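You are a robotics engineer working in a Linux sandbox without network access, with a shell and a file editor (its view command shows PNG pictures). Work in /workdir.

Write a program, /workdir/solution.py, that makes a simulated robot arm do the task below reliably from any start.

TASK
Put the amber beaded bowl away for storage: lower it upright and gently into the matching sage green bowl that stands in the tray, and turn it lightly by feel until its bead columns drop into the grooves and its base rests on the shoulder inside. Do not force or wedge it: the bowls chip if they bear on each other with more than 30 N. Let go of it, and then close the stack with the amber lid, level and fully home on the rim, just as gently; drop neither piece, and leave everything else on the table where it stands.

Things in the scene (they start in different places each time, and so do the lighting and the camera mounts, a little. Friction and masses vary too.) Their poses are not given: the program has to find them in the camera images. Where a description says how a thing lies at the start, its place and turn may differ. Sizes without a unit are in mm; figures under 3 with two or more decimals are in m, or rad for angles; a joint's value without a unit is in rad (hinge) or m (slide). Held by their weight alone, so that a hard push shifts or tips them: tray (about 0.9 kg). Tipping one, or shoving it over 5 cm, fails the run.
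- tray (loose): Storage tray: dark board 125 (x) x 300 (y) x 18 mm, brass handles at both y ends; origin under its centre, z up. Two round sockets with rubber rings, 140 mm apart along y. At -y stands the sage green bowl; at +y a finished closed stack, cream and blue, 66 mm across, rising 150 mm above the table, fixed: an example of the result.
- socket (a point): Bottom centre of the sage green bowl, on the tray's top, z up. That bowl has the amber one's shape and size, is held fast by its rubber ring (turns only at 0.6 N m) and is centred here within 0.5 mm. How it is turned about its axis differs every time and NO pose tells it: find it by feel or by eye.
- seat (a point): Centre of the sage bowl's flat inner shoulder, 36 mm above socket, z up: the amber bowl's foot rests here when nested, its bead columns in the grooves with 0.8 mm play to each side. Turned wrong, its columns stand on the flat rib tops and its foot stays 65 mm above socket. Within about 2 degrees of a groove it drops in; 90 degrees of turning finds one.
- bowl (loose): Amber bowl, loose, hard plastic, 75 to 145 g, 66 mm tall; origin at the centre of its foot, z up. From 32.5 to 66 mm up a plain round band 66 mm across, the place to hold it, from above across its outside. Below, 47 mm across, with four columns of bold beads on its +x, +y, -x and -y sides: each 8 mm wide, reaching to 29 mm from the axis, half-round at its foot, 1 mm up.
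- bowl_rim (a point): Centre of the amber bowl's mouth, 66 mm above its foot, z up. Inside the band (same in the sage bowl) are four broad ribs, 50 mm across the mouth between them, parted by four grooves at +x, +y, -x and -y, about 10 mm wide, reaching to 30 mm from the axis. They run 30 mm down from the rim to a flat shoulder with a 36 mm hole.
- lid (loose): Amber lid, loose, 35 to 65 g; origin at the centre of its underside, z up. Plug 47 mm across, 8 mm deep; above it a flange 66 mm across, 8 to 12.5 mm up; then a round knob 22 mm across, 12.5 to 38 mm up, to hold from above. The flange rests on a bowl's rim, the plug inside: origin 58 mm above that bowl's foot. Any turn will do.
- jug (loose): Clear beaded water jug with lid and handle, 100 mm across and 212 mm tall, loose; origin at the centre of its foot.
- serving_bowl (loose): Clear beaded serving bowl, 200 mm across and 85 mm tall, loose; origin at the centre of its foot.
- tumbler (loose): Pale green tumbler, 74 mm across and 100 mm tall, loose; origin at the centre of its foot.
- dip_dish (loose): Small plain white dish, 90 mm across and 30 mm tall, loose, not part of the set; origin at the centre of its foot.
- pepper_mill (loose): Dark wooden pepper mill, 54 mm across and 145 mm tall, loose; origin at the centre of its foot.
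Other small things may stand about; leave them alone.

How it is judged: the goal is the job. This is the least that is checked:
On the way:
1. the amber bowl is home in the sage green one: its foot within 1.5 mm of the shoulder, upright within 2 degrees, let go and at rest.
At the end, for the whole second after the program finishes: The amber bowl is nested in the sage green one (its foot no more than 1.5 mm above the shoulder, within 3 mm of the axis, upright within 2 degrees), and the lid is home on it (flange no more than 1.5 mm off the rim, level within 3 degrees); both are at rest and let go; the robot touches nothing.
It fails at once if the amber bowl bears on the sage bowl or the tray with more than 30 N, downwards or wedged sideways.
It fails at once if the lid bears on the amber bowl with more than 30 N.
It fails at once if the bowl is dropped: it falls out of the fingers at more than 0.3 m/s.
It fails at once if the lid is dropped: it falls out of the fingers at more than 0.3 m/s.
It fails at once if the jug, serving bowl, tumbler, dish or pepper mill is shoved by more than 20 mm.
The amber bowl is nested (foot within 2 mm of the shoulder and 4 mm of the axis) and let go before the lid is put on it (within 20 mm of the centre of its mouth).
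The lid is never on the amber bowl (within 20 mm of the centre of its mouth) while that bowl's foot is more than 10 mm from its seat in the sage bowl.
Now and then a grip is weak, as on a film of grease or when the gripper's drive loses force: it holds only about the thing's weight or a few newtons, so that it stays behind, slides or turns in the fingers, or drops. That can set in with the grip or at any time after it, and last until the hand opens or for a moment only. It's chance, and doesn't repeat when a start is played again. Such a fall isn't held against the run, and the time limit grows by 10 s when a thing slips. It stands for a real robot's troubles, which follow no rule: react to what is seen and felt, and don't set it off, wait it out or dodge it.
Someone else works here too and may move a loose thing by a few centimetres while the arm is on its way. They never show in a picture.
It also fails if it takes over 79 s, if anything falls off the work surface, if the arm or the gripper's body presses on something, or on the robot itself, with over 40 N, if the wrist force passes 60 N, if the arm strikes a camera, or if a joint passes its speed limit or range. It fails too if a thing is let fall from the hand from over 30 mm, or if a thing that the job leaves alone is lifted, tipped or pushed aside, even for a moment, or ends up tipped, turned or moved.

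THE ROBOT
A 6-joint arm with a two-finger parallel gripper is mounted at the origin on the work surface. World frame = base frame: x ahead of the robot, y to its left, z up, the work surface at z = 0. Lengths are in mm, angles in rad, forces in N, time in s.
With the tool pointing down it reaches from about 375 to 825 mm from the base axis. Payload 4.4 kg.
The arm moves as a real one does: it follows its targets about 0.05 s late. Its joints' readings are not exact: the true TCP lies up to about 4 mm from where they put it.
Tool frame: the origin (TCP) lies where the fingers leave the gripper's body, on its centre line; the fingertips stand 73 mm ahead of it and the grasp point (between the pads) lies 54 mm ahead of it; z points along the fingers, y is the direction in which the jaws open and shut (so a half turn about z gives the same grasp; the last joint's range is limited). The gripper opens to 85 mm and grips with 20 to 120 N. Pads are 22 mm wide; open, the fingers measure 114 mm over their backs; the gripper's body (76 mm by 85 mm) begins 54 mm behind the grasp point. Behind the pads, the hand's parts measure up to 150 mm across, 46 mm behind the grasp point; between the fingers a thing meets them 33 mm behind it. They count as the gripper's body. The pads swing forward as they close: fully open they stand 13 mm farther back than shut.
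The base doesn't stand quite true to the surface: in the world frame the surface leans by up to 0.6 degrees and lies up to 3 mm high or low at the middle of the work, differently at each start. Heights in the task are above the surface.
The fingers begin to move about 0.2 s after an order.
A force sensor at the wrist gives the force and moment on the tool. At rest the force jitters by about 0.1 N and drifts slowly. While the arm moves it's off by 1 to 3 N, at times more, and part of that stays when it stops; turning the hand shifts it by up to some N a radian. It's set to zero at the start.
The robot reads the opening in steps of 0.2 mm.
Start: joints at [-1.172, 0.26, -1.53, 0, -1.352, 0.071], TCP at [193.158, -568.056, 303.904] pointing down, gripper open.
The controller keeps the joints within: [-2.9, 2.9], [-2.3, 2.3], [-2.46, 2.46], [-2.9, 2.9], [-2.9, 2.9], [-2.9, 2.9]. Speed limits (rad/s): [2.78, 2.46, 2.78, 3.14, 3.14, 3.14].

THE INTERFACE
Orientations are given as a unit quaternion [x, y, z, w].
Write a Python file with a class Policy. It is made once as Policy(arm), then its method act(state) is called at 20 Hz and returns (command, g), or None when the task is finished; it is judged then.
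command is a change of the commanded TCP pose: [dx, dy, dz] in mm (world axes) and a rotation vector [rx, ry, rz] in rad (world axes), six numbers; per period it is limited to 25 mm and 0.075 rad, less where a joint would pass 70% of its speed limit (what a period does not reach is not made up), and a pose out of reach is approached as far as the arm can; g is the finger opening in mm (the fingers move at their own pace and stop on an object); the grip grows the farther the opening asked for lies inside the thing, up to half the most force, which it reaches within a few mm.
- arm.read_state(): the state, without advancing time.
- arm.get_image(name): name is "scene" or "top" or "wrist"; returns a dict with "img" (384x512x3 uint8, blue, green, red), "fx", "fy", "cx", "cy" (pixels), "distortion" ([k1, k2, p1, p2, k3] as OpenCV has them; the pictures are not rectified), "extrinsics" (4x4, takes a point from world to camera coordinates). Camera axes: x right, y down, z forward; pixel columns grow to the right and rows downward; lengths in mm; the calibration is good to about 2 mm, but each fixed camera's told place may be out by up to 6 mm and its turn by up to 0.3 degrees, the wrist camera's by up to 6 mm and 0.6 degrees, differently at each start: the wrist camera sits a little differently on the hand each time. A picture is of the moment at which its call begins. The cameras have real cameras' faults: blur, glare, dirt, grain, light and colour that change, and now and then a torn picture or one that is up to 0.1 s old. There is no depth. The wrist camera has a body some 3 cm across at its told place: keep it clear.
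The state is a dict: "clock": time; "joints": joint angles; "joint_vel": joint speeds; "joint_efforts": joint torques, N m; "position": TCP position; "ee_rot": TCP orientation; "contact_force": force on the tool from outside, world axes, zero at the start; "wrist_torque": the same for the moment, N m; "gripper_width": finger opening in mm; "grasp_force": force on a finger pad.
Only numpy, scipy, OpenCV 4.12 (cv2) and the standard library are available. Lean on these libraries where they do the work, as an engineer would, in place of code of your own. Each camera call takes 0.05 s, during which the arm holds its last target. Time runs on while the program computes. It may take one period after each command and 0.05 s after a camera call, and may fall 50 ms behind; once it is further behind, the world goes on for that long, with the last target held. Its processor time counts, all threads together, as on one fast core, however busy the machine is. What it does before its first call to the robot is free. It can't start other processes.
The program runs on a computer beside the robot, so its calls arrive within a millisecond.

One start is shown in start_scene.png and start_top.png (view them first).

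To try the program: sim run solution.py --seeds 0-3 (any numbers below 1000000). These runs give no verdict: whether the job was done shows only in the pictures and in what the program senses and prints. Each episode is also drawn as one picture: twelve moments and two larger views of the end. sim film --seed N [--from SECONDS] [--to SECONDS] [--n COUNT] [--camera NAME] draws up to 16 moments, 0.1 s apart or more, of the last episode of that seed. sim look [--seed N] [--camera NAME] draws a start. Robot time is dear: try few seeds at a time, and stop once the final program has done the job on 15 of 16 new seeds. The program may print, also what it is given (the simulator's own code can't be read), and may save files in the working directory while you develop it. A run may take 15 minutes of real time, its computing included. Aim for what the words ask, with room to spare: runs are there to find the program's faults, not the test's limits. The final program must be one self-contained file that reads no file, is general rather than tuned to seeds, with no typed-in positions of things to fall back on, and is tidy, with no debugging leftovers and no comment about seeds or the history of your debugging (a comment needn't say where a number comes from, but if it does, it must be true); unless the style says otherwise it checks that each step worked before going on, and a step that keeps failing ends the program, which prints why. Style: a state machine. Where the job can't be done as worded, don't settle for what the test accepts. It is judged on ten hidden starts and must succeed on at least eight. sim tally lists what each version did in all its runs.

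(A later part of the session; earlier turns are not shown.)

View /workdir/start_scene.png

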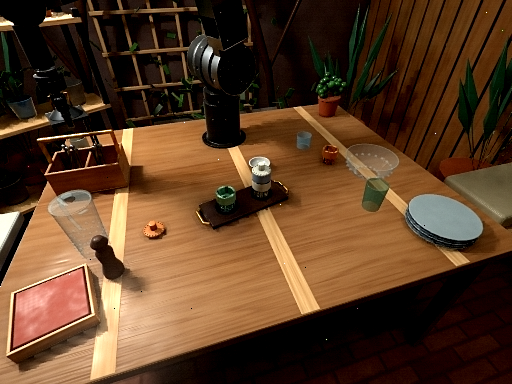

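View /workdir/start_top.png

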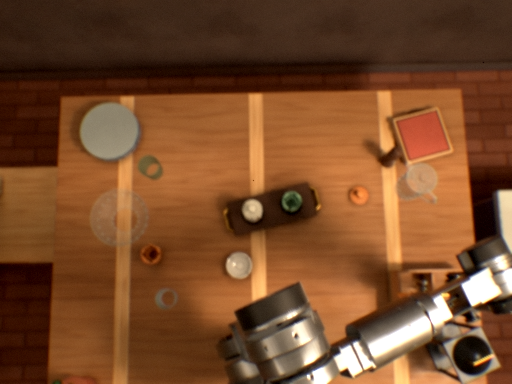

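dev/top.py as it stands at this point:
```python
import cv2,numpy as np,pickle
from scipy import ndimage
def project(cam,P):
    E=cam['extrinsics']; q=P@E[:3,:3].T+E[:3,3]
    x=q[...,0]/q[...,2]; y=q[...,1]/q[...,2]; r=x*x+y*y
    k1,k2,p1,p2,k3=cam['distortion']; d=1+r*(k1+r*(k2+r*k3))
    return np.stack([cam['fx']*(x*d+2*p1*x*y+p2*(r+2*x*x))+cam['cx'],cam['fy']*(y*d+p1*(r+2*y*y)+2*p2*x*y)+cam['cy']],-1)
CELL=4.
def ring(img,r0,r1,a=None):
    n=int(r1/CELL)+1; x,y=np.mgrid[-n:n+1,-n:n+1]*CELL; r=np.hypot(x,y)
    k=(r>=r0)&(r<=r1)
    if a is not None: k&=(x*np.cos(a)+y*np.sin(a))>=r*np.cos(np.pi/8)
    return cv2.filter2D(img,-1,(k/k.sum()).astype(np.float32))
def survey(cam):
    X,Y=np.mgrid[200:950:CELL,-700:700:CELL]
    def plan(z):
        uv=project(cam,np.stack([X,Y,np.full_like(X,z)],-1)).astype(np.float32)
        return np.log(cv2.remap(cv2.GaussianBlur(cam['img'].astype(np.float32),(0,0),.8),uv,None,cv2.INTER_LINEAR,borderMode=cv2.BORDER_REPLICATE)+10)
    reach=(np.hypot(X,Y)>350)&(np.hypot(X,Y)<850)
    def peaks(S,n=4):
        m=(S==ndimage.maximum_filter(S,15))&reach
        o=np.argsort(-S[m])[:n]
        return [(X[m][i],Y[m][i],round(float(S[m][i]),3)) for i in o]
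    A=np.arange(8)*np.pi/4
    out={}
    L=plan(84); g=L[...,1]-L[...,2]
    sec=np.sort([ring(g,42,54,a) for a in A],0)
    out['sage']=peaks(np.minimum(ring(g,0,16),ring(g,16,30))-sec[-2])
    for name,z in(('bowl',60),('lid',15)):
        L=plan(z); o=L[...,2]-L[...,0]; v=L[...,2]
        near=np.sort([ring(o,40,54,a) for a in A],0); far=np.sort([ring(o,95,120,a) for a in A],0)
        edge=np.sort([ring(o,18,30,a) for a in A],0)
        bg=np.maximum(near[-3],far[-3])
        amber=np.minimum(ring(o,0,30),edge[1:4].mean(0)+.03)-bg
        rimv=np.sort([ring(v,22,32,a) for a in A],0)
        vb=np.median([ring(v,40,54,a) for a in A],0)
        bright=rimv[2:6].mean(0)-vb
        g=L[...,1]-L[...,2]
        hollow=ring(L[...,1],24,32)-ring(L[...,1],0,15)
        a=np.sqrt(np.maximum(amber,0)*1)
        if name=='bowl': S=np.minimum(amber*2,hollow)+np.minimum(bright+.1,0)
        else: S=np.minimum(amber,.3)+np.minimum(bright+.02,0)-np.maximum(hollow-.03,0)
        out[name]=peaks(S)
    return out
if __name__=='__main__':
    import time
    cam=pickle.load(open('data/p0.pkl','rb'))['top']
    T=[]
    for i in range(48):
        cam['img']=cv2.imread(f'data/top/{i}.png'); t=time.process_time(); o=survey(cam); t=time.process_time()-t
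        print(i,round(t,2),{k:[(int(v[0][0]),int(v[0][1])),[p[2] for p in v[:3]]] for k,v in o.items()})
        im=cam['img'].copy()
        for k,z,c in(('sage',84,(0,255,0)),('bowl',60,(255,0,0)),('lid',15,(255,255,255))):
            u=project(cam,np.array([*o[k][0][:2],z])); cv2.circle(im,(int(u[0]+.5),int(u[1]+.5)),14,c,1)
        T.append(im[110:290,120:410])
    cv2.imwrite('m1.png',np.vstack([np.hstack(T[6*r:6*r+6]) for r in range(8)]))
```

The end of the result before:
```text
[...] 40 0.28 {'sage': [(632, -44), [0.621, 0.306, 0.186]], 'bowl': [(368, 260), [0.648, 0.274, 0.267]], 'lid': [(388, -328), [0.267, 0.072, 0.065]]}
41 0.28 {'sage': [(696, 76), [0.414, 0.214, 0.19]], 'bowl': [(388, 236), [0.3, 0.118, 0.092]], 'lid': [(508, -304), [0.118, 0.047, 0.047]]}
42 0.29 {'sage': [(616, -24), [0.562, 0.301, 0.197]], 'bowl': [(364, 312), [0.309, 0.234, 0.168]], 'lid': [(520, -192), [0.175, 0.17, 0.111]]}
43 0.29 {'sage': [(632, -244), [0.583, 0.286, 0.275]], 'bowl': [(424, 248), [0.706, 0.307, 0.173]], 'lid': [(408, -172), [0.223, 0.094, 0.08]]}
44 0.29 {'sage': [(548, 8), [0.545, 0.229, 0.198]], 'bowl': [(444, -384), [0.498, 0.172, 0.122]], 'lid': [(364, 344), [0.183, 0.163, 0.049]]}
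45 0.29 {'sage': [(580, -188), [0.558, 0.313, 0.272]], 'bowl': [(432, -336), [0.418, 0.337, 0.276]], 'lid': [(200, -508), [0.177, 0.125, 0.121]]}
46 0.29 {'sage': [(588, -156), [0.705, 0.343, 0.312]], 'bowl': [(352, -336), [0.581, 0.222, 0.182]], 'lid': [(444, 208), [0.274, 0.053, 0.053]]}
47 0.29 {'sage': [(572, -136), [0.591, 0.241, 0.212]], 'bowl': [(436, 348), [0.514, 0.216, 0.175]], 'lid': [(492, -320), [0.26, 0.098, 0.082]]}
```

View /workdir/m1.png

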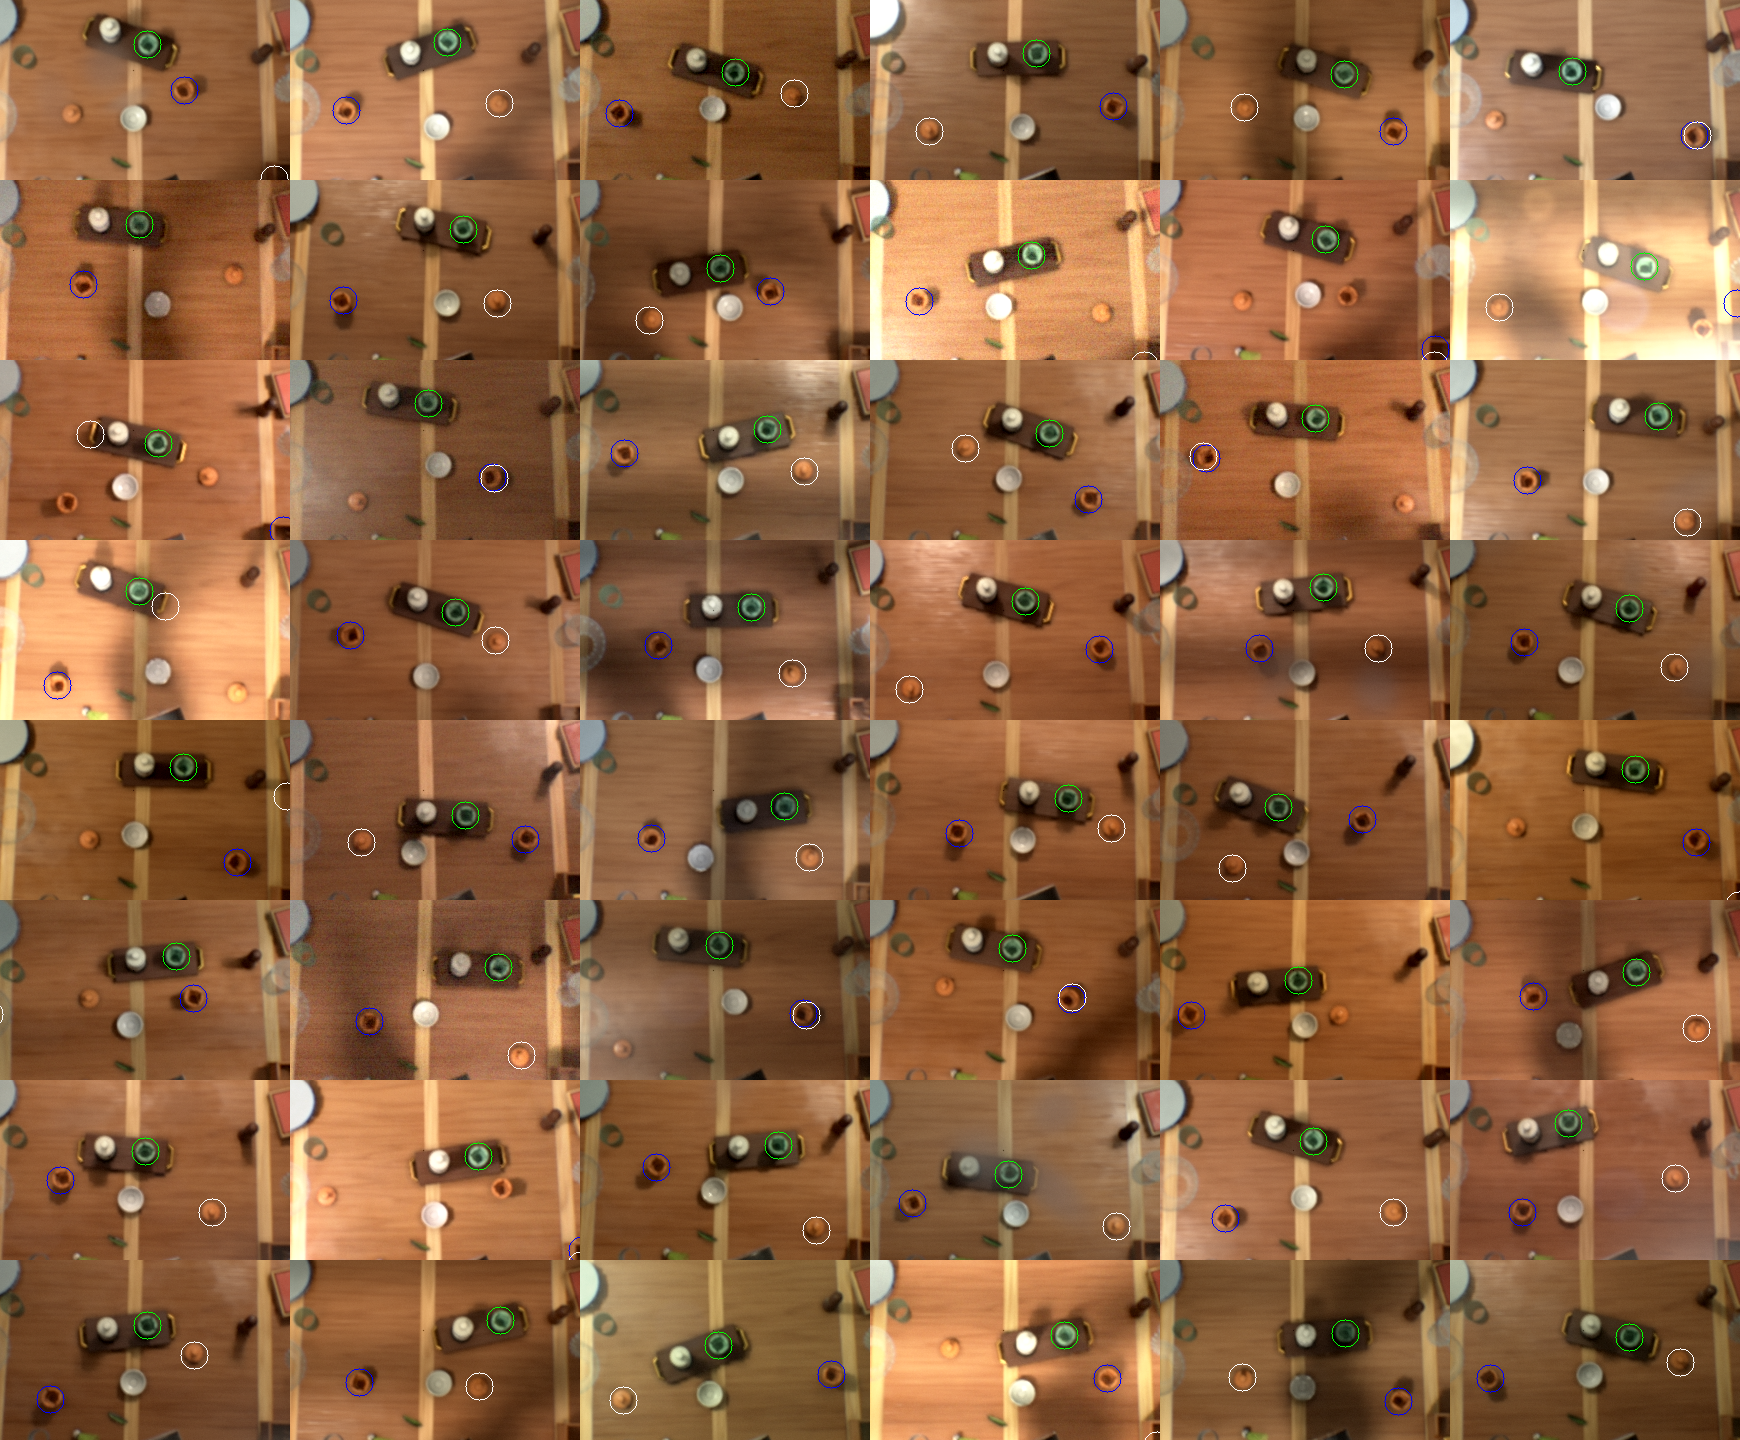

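```bash
cd /workdir; cat > dev/probe1.py <<'E'
import numpy as np, pickle, cv2
from scipy.spatial.transform import Rotation as Rot
exec(open('/workdir/dev/top.py').read().split("if __name__")[0])
def down(yaw): return Rot.from_euler('z',yaw)*Rot.from_euler('x',np.pi)
class Policy:
    def __init__(s,arm):
        s.arm=arm; s.g=s.run(); s.D=[]; s.log=[]
    def act(s,st):
        s.st=st; s.log.append(st)
        return next(s.g,None)
    def move(s,p,yaw,v=350):
        p=np.array(p,float); d=p-s.p; r=(down(yaw)*s.R.inv()).as_rotvec()
        T=max(1.5*np.linalg.norm(d)/v,1.5*np.linalg.norm(r)/1.3,np.sqrt(6*np.linalg.norm(d)/1200),.2); n=int(np.ceil(T/.05))
        u=np.linspace(0,1,n+1); u=np.diff(u*u*(3-2*u))
        for k in u: yield np.r_[d*k,r*k],85
        s.p=p; s.R=down(yaw)
        for _ in range(5): yield np.zeros(6),85
    def snap(s,tag):
        st=s.arm.read_state(); im=s.arm.get_image('wrist'); s.D.append((tag,st,im))
        print(tag,round(st['clock'],2),(st['position']-s.p).round(2),np.degrees((Rot.from_quat(st['ee_rot'])*s.R.inv()).as_rotvec()).round(2),st['contact_force'].round(2))
    def run(s):
        s.p=s.st['position'].copy(); s.R=Rot.from_quat(s.st['ee_rot'])
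        top=s.arm.get_image('top'); o=survey(top); print(o)
        yield from s.move(s.p+[30,30,30],-1.2)
        x,y,_=o['lid'][0]; b=o['bowl'][0]; g=o['sage'][0]
        for name,(x,y,_),h in sorted([('lid',o['lid'][0],12),('bowl',b,66),('sage',g,84)],key=lambda t:t[1][1]):
            views=[(40,190,0),(50,110,0),(0,95,0)] if name!='sage' else [(40,190,0),(50,110,0),(50,110,-1.3),(50,110,1.3),(0,95,0),(0,45,0)][:5]
            for i,(off,dz,yaw) in enumerate(views):
                if name=='lid': dz+=15
                if name=='sage' and i in(1,2,3): dz+=45
                q=[x-off*np.cos(yaw),y-off*np.sin(yaw),h+dz]
                if i==0: yield from s.move([q[0],q[1],max(q[2],270)],yaw)
                else: yield from s.move(q,yaw)
                s.snap(name)
            yield from s.move([s.p[0],s.p[1],270],0)
        pickle.dump((top,o,s.D,s.log),open('/workdir/data/p1_%d.pkl'%int(g[0]),'wb'))
E
sim run dev/probe1.py --seeds 1-2; ls data
```

```text
seed 1: ran (22.81 s, 0.36 s of it while the program computed)
  peaks (forces smoothed over 0.04 s; joint_speed as a share of its limit): {'wrist_N': 1.57, 'joint_speed': 0.43}
  printed:
    {'sage': [(np.float64(696.0), np.float64(-44.0), 0.467), (np.float64(660.0), np.float64(84.0), 0.207), (np.float64(208.0), np.float64(-516.0), 0.176), (np.float64(400.0), np.float64(0.0), 0.157)], 'bowl': [(np.float64(460.0), np.float64(316.0), 0.446), (np.float64(244.0), np.float64(-464.0), 0.136), (np.float64(632.0), np.float64(536.0), 0.128), (np.float64(628.0), np.float64(-312.0), 0.107)], 'lid': [(np.float64(488.0), np.float64(-228.0), 0.2), (np.float64(284.0), np.float64(-552.0), 0.041), (np.float64(672.0), np.float64(-308.0), 0.039), (np.float64(480.0), np.float64(336.0), 0.038)]}
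    lid 3.16 [-0.77  1.33 -0.92] [0.07 0.15 0.14] [0.55 0.42 0.02]
    lid 4.31 [ 0.33 -0.45 -0.32] [0.02 0.03 0.02] [ 0.55  0.48 -0.02]
    lid 5.16 [ 0.68 -1.36  0.45] [-0.03 -0.08 -0.04] [0.19 0.07 0.16]
    sage 7.76 [2.13 2.64 1.37] [ 0.   -0.2   0.24] [ 0.27 -0.11  0.71]
    sage 8.51 [-3.09 -0.18 -1.51] [ 0.01  0.26 -0.01] [ 0.11  0.46 -0.05]
    sage 10.31 [ 0.8  -1.51  1.06] [ 0.02 -0.21 -0.15] [ 0.27 -0.16  0.02]
    sage 13.61 [0.17 0.26 0.65] [ 0.   -0.02  0.06] [-0.1   0.9  -0.04]
    sage 15.41 [ 0.21 -1.92  0.95] [ 0.    0.02 -0.1 ] [0.43 0.51 0.13]
    bowl 18.61 [-1.11  0.76  0.17] [-0.03  0.04  0.12] [ 0.31  0.75 -0.07]
    bowl 19.61 [-1.52 -2.09 -2.48] [-0.2   0.23 -0.08] [0.1  0.55 0.16]
    bowl 20.46 [1.92 0.66 0.77] [ 0.09 -0.1  -0.1 ] [ 0.81  0.65 -0.6 ]
seed 2: stopped at 4.27 s: the arm or the gripper's body pressed on something with over 40 N (gripper body/arm wrist3 on cutlery_box_c7) (4.27 s, 0.36 s of it while the program computed)
  peaks (forces smoothed over 0.04 s; joint_speed as a share of its limit): {'wrist_N': 73.44, 'joint_speed': 0.43}
  printed:
    {'sage': [(np.float64(600.0), np.float64(-48.0), 0.719), (np.float64(312.0), np.float64(-700.0), 0.293), (np.float64(644.0), np.float64(88.0), 0.265), (np.float64(472.0), np.float64(28.0), 0.216)], 'bowl': [(np.float64(452.0), np.float64(356.0), 0.745), (np.float64(436.0), np.float64(304.0), 0.442), (np.float64(636.0), np.float64(-508.0), 0.226), (np.float64(500.0), np.float64(-272.0), 0.183)], 'lid': [(np.float64(200.0), np.float64(-484.0), 0.275), (np.float64(536.0), np.float64(-268.0), 0.163), (np.float64(552.0), np.float64(80.0), 0.124), (np.float64(556.0), np.float64(-140.0), 0.114)]}
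    lid 2.86 [-0.54  1.67 -2.37] [0.44 0.18 0.03] [-0.18  0.29 -0.2 ]
    lid 4.01 [-0.71  0.39 -0.71] [0.13 0.05 0.01] [0.48 0.36 0.  ]
seed 1 drawn, picture: /workdir/pics/film_3_1.png
seed 2 drawn, picture: /workdir/pics/film_3_2.png
2 run
p0.pkl
p1_696.pkl
top
```

```bash
cd /workdir; python3 -c "
import cv2,numpy as np,pickle
np.set_printoptions(precision=2,suppress=True,linewidth=150)
from scipy.spatial.transform import Rotation as Rot
top,o,D,log=pickle.load(open('data/p1_696.pkl','rb'))
I=[d[2]['img'] for d in D]; I.append(I[0]*0)
cv2.imwrite('m1.png',np.vstack([np.hstack(I[3*r:3*r+3]) for r in range(4)]))
for t,st,im in D:
    T=np.eye(4);T[:3,:3]=Rot.from_quat(st['ee_rot']).as_matrix();T[:3,3]=st['position']
    C=np.linalg.inv(T)@np.linalg.inv(im['extrinsics']); print(t,C[:3,3],Rot.from_matrix(C[:3,:3]).as_rotvec(degrees=True))
for s in log[130:185]: print(round(s['clock'],2),s['position'],s['contact_force'],s['joint_vel'])
"
```

View /workdir/m1.png

```text
lid [ 65.04   0.3  -67.71] [-11.96 -11.99  89.4 ]
lid [ 66.07   0.73 -69.22] [-11.88 -11.81  89.42]
lid [ 66.06   0.71 -69.21] [-11.88 -11.81  89.42]
sage [ 66.05   0.63 -66.11] [-12.08 -12.    89.4 ]
sage [ 66.06   0.73 -69.22] [-11.89 -11.81  89.42]
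sage [ 66.05   0.72 -69.22] [-11.88 -11.81  89.42]
sage [ 66.06   0.73 -69.19] [-11.88 -11.81  89.42]
sage [ 66.07   0.73 -69.23] [-11.88 -11.81  89.42]
bowl [ 66.06   0.73 -69.21] [-11.88 -11.81  89.42]
bowl [ 66.05   0.74 -69.2 ] [-11.89 -11.81  89.42]
bowl [ 66.06   0.73 -69.21] [-11.88 -11.81  89.42]
7.06 [ 588.04 -115.86  272.4 ] [ 0.3   0.55 -0.65] [ 0.44  0.44  0.53 -0.   -0.1   0.43]
7.11 [ 598.78 -104.04  272.37] [-0.19  2.56  0.69] [ 0.42  0.44  0.54 -0.   -0.11  0.4 ]
7.16 [609.13 -92.67 272.28] [-0.38  2.78  0.04] [ 0.39  0.44  0.54  0.   -0.11  0.37]
7.21 [618.92 -81.97 272.12] [-0.17  0.95 -1.02] [ 0.35  0.42  0.52 -0.   -0.11  0.34]
7.26 [627.99 -72.09 271.9 ] [ 0.39  0.2  -0.31] [ 0.31  0.4   0.5   0.   -0.11  0.3 ]
7.31 [636.18 -63.24 271.61] [-0.07  0.18  0.18] [ 0.27  0.37  0.46  0.   -0.1   0.26]
7.36 [643.3  -55.6  271.24] [-0.86  1.03  0.65] [ 0.22  0.32  0.4  -0.   -0.09  0.21]
7.41 [649.21 -49.33 270.87] [0.36 0.34 0.25] [ 0.17  0.27  0.33  0.   -0.07  0.16]
7.46 [653.72 -44.64 270.45] [1.3  1.15 0.95] [ 0.11  0.19  0.24  0.   -0.05  0.11]
7.51 [656.59 -41.94 270.15] [0.73 0.91 0.35] [ 0.05  0.1   0.13 -0.   -0.03  0.05]
7.56 [657.63 -41.26 270.04] [ 0.76  0.84 -0.23] [-0.    0.01  0.01 -0.   -0.01  0.01]
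7.61 [657.6  -41.27 270.44] [-0.02  0.48 -0.61] [-0.   -0.03  0.   -0.   -0.   -0.  ]
7.66 [657.72 -41.26 271.68] [-0.39  0.06  0.1 ] [ 0.   -0.05  0.    0.    0.    0.  ]
7.71 [657.93 -41.26 273.48] [0.36 0.58 0.01] [ 0.   -0.06 -0.   -0.   -0.    0.  ]
7.76 [658.13 -41.36 275.37] [ 0.27 -0.11  0.71] [-0.01 -0.06  0.   -0.   -0.    0.  ]
7.86 [658.1  -42.3  277.86] [0.38 0.68 0.31] [-0.02 -0.03 -0.03  0.   -0.    0.  ]
7.91 [657.11 -42.83 277.23] [0.67 0.44 1.21] [-0.01 -0.01 -0.08 -0.    0.   -0.  ]
7.96 [655.18 -43.3  274.45] [0.14 1.13 1.31] [-0.01 -0.   -0.16  0.    0.14  0.  ]
8.01 [654.17 -43.66 269.42] [-0.08  1.14  1.4 ] [-0.01 -0.   -0.24  0.    0.27 -0.  ]
8.06 [652.39 -43.89 262.74] [-0.29  2.11  0.47] [-0.01  0.   -0.29 -0.    0.26  0.  ]
8.11 [649.67 -44.03 255.3 ] [0.2  0.96 0.22] [-0.    0.   -0.3   0.    0.25 -0.  ]
8.16 [646.86 -44.11 248.26] [ 0.84  0.39 -0.72] [-0.    0.   -0.27 -0.    0.22 -0.  ]
8.21 [644.53 -44.16 242.53] [-0.15  1.41 -1.66] [-0.   -0.   -0.2  -0.    0.17  0.  ]
8.26 [642.99 -44.16 238.76] [-0.42  0.44 -0.98] [-0.   -0.   -0.1  -0.    0.09  0.  ]
8.31 [642.5  -44.18 237.38] [-0.44  0.8  -0.59] [-0.   -0.   -0.01  0.    0.02  0.  ]
8.36 [642.68 -44.17 237.42] [ 0.33  0.42 -0.2 ] [-0.  0. -0. -0.  0. -0.]
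8.41 [642.72 -44.19 237.4 ] [0.21 0.65 0.06] [0. 0. 0. 0. 0. 0.]
8.46 [642.79 -44.18 237.41] [0.17 0.55 0.13] [-0.  0. -0.  0.  0. -0.]
8.51 [642.91 -44.18 237.49] [ 0.11  0.46 -0.05] [0.   0.   0.01 0.   0.   0.  ]
8.61 [644.08 -44.18 238.7 ] [ 0.15  1.03 -0.25] [ 0.   -0.    0.03  0.    0.    0.04]
8.66 [644.89 -44.2  239.59] [-0.29  0.72 -0.39] [ 0.   -0.    0.04 -0.   -0.    0.22]
8.71 [645.77 -44.19 240.48] [ 0.16  0.38 -0.19] [0.   0.01 0.04 0.   0.   0.36]
8.76 [646.7  -44.2  241.16] [0.67 0.57 0.09] [-0.    0.02  0.05 -0.    0.    0.51]
8.81 [647.67 -44.19 241.48] [0.61 0.4  0.07] [-0.    0.03  0.05  0.   -0.    0.65]
8.86 [648.74 -44.1  241.59] [-0.02 -0.37  0.34] [ 0.01  0.05  0.06 -0.   -0.    0.77]
8.91 [649.96 -43.45 241.48] [-0.8   0.03 -0.87] [ 0.03  0.06  0.07 -0.   -0.    0.89]
8.96 [651.42 -42.16 241.34] [-0.4   0.37 -0.08] [ 0.05  0.07  0.08 -0.    0.    0.99]
9.01 [653.07 -40.43 241.16] [-0.53  0.23 -0.94] [0.06 0.07 0.09 0.   0.   1.08]
9.06 [654.89 -38.42 241.  ] [ 1.03 -0.18 -0.66] [ 0.06  0.08  0.1   0.   -0.    1.15]
9.11 [656.87 -36.26 240.91] [ 0.05 -0.1   0.05] [ 0.07  0.08  0.11 -0.   -0.    1.22]
9.16 [658.98 -33.98 240.86] [-0.03  0.56  0.44] [ 0.07  0.09  0.11 -0.    0.    1.27]
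9.21 [661.11 -31.62 240.81] [0.86 0.34 1.03] [ 0.07  0.09  0.12  0.   -0.03  1.31]
9.26 [662.74 -29.23 240.78] [0.53 0.58 0.35] [ 0.07  0.09  0.12  0.   -0.04  1.34]
9.31 [664.54 -26.81 240.77] [ 0.51  0.43 -0.22] [ 0.07  0.09  0.12 -0.   -0.03  1.36]
9.36 [666.42 -24.36 240.75] [-0.1  -0.5   0.04] [ 0.07  0.09  0.12 -0.   -0.03  1.36]
9.41 [668.29 -21.93 240.74] [-0.11  0.81 -0.72] [ 0.07  0.09  0.13  0.   -0.03  1.35]
9.46 [670.11 -19.51 240.68] [-0.3   0.94 -0.76] [ 0.07  0.1   0.13 -0.   -0.03  1.33]
9.51 [671.92 -17.15 240.63] [-0.27  0.09 -0.37] [ 0.07  0.09  0.12  0.   -0.03  1.3 ]
9.56 [673.7  -14.84 240.61] [0.57 0.88 0.41] [ 0.06  0.09  0.12  0.   -0.03  1.25]
9.61 [675.39 -12.62 240.55] [-0.45  0.49  0.08] [ 0.06  0.09  0.12  0.   -0.03  1.2 ]
9.66 [677.02 -10.51 240.51] [-0.03 -0.55 -0.04] [ 0.06  0.08  0.11  0.   -0.03  1.13]
9.71 [678.53  -8.53 240.46] [0.3  0.31 0.63] [ 0.05  0.08  0.1  -0.   -0.03  1.05]
9.76 [679.94  -6.7  240.42] [ 0.3  -0.06  0.62] [ 0.05  0.07  0.1   0.   -0.03  0.96]
9.81 [681.22  -5.07 240.37] [ 0.76 -0.49  1.  ] [ 0.04  0.06  0.09  0.   -0.03  0.85]
9.86 [682.35  -3.6  240.32] [ 0.39 -0.13  0.42] [ 0.04  0.06  0.08 -0.   -0.02  0.74]
```

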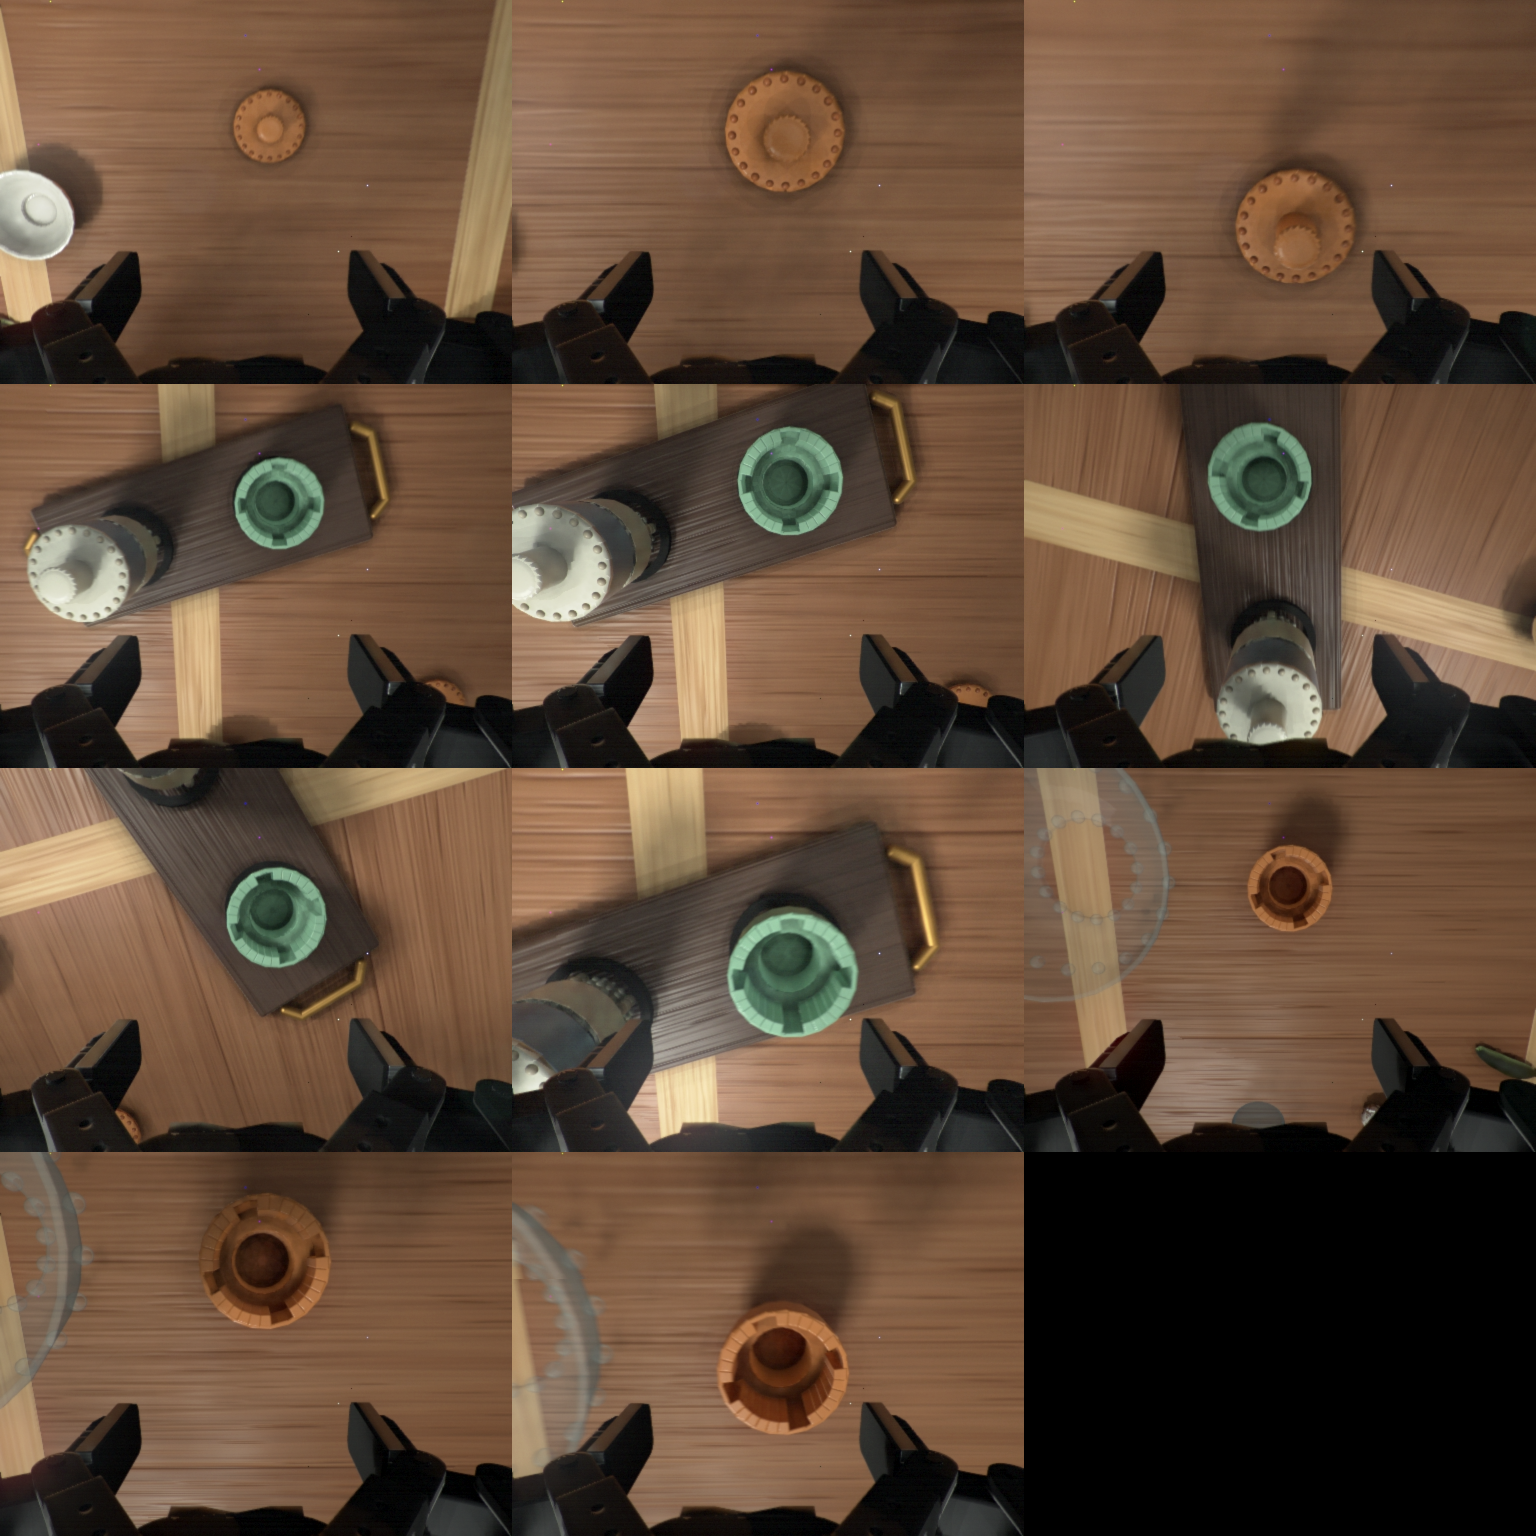

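```bash
cd /workdir; cat > dev/plot.py <<'E'
import numpy as np,cv2
def plot(series,fn,W=1500,H=230):
    rows=[]
    for name,t,Y in series:
        Y=np.array(Y,float).reshape(len(t),-1); t=np.array(t)
        im=np.full((H,W,3),255,np.uint8); lo,hi=np.nanmin(Y),np.nanmax(Y); hi+=1e-6
        fx=lambda a:60+(a-t[0])/(t[-1]-t[0])*(W-70); fy=lambda a:H-18-(a-lo)/(hi-lo)*(H-30)
        for g in np.linspace(lo,hi,5): cv2.line(im,(60,int(fy(g))),(W,int(fy(g))),(225,)*3); cv2.putText(im,'%.2f'%g,(0,int(fy(g))+4),0,.4,(0,0,0))
        if lo<0<hi: cv2.line(im,(60,int(fy(0))),(W,int(fy(0))),(120,)*3)
        for g in np.arange(np.ceil(t[0]),t[-1]): cv2.line(im,(int(fx(g)),0),(int(fx(g)),H-15),(225,)*3); cv2.putText(im,'%d'%g,(int(fx(g))-4,H-3),0,.4,(0,0,0))
        for k in range(Y.shape[1]): cv2.polylines(im,[np.c_[fx(t),fy(Y[:,k])].astype(np.int32)],False,[(0,0,220),(0,160,0),(220,0,0),(0,0,0),(200,0,200),(0,180,200)][k],1,cv2.LINE_AA)
        cv2.putText(im,name,(70,14),0,.5,(0,0,0)); rows.append(im)
    cv2.imwrite(fn,np.vstack(rows))
E
python3 -c "
import cv2,numpy as np,pickle,sys
sys.path.insert(0,'dev')
from top import project
top,o,D,log=pickle.load(open('data/p1_696.pkl','rb'))
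C=[(1,273,131),(2,272,227),(4,278,97),(7,280,207),(9,266,108),(10,271,220)]
I=[cv2.resize(D[i][2]['img'][v-80:v+80,u-80:u+80],None,fx=3.2,fy=3.2,interpolation=cv2.INTER_CUBIC) for i,u,v in C]
cv2.imwrite('m1.png',np.vstack([np.hstack(I[0::2]),np.hstack(I[1::2])]))
"
cat > dev/probe2.py <<'E'
exec(open('/workdir/dev/probe1.py').read())
Base=Policy
class Policy(Base):
    def act(s,st):
        s.st=st; r=next(s.g,None)
        if r is not None:
            s.c=getattr(s,'c',st['position'])+r[0][:3]; s.log.append((st,s.c))
        return r
    def hold(s,n):
        for _ in range(n): yield np.zeros(6),85
    def run(s):
        s.p=s.st['position'].copy(); s.R=Rot.from_quat(s.st['ee_rot'])
        yield from s.hold(4)
        yield from s.move(s.p+[30,30,30],-1.2)
        yield from s.move([600,-100,270],0)
        yield from s.hold(35)
        yield from s.move([640,-100,235],0)
        yield from s.hold(25)
        for d in ([-1,0,0],[0,1,0],[0,-1,0]):
            yield np.r_[d,0,0,0],85
            yield from s.hold(15)
        for _ in range(30): yield np.array([0,0,-.4,0,0,0]),85
        yield from s.hold(10)
        for _ in range(15): yield np.array([0,0,.2,0,0,0]),85
        yield from s.hold(10)
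        pickle.dump(s.log,open('/workdir/data/p2.pkl','wb'))
E
sim run dev/probe2.py --seeds 1
python3 -c "
import numpy as np,pickle,sys
sys.path.insert(0,'dev')
from plot import plot
L=pickle.load(open('data/p2.pkl','rb'))
t=np.array([l[0]['clock'] for l in L]);P=np.array([l[0]['position'] for l in L]);C=np.array([l[1] for l in L])
m=t>5.3
plot([('err',t,np.clip(P-np.roll(C,2,0),-5,5))]+[('xyz'[k],t[m],np.c_[C[m,k],P[m,k]].clip(*[(635,645),(-103,-97),(220,240)][k])) for k in range(3)]+[('F',t,[l[0]['contact_force'] for l in L])],'m2.png')
"
```

View /workdir/m1.png

View /workdir/m2.png

```text
seed 1: ran (14.5 s)
  peaks (forces smoothed over 0.04 s; joint_speed as a share of its limit): {'wrist_N': 1.19, 'joint_speed': 0.24}
seed 1 drawn, picture: /workdir/pics/film_4_1.png
1 run
```

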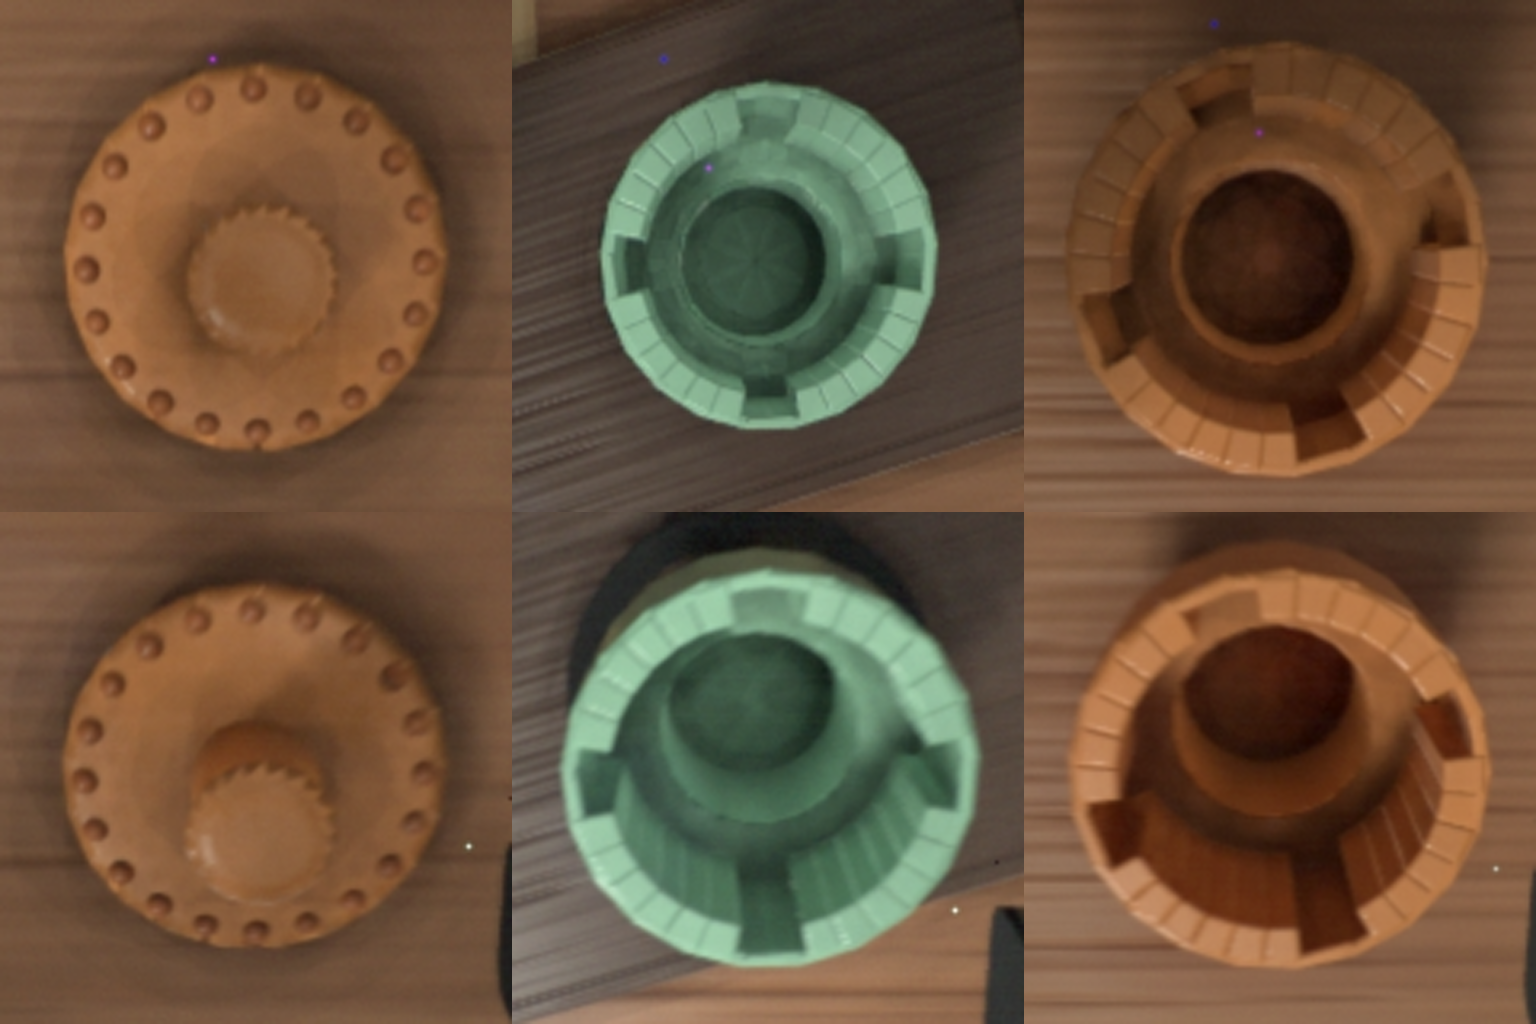

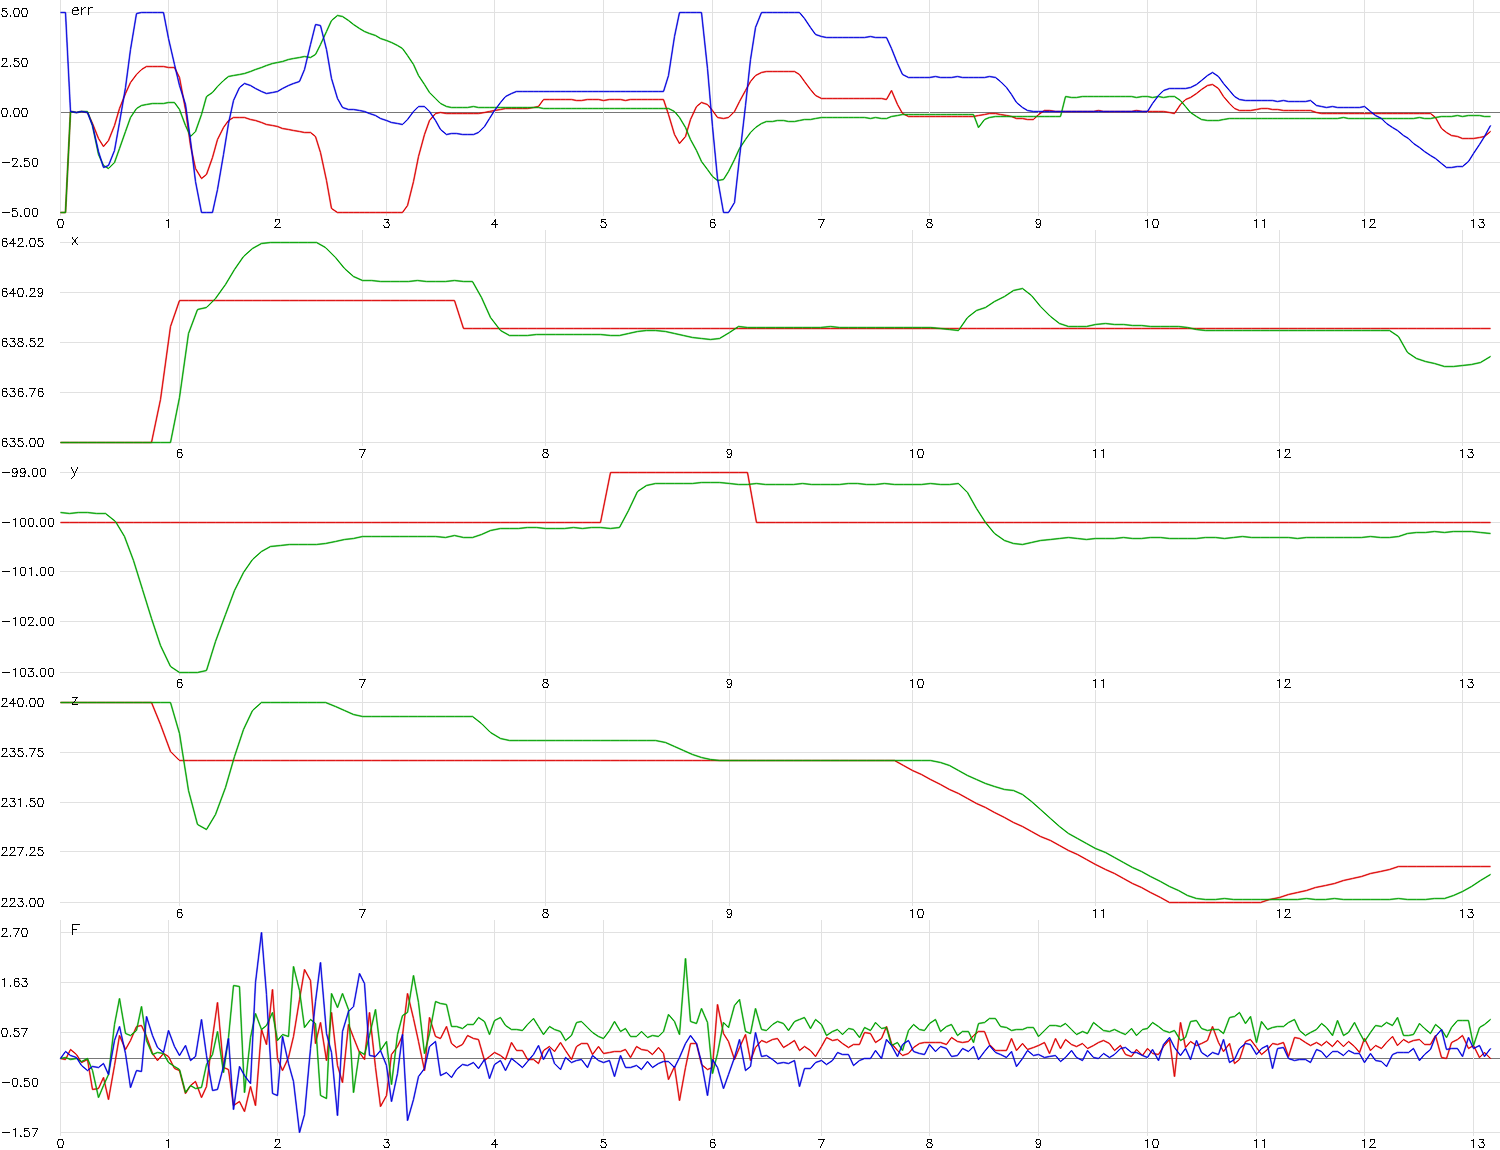

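```bash
cd /workdir; cat > dev/ident.py <<'E'
import numpy as np,pickle,sys
sys.path.insert(0,'dev')
from plot import plot
from scipy.spatial.transform import Rotation as Rot
from scipy.optimize import least_squares
np.set_printoptions(precision=3,suppress=True,linewidth=150)
L=pickle.load(open('data/p2.pkl','rb')); L1=pickle.load(open('data/p1_696.pkl','rb'))[3]
S=[l[0] for l in L]+L1
Q=np.array([s['joints'] for s in S]);P=np.array([s['position'] for s in S])
def fk(p,Q):
    h,a,l1,l2,e,l3,oy=p
    t1=Q[:,1];t2=t1-Q[:,2];t3=t2-Q[:,4]
    r=a+l1*np.sin(t1)+l2*np.sin(t2)-e*np.cos(t2)+l3*np.sin(t3); z=h+l1*np.cos(t1)+l2*np.cos(t2)+e*np.sin(t2)+l3*np.cos(t3)
    return np.c_[r*np.cos(Q[:,0])-oy*np.sin(Q[:,0]),r*np.sin(Q[:,0])+oy*np.cos(Q[:,0]),z]
r=least_squares(lambda p:(fk(p,Q)-P).ravel(),[300,0,400,400,0,200,0]); print(r.x,np.std(r.fun))
t=np.array([l[0]['clock'] for l in L]);C=np.array([l[1] for l in L]);n=len(L)
Q=Q[:n];V=np.array([s['joint_vel'] for s in S[:n]]);T=np.array([s['joint_efforts'] for s in S[:n]])
def ik(c,q):
    f=lambda x:fk(r.x,np.array([[x[0],x[1],x[2],0,x[1]-x[2]-np.pi,0]]))[0]-c
    return least_squares(f,q[:3]).x
QC=np.array([ik(c,q) for c,q in zip(C,Q)])
m=t>3.5
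E=np.roll(QC,1,0)-Q[:,:3]
plot([('e mrad',t[m],1000*E[m].clip(-.012,.012)),('tau',t[m],(T[m,:3]-T[-60,:3]).clip(-15,15)),('tau456',t[m],(T[m,3:]-T[-60,3:])),('v',t[m],V[m].clip(-.03,.03)),('q456',t[m],1000*np.c_[Q[m,3],Q[m,1]-Q[m,2]-Q[m,4]-np.pi,Q[m,5]-Q[m,0]-Q[-1,5]+Q[-1,0]])],'m2.png')
m=(t>6.4)
for j in range(3):
    e=np.roll(QC,2,0)[:,j]*.5+np.roll(QC,1,0)[:,j]*.5-Q[:,j]
    A=np.c_[e,np.cumsum(e)*.05,V[:,j],np.ones(n),Q[:,j]][m]
    x=np.linalg.lstsq(A,T[m,j],rcond=None)[0]; print(j,x,np.std(A@x-T[m,j]))
E
python3 dev/ident.py
```

View /workdir/m2.png

```text
[345.053   0.01  375.8   514.15   -0.003 292.567 -42.687] 0.029133307848619026
0 [14819.369  6375.461  1103.821   578.365 13996.136] 15.017901389509316
1 [ 4435.858  8495.813  1996.408   695.399 -2702.851] 16.192972642432355
2 [ 4926.214 14750.919  -207.429   841.188   761.085] 3.6705367828226962
```

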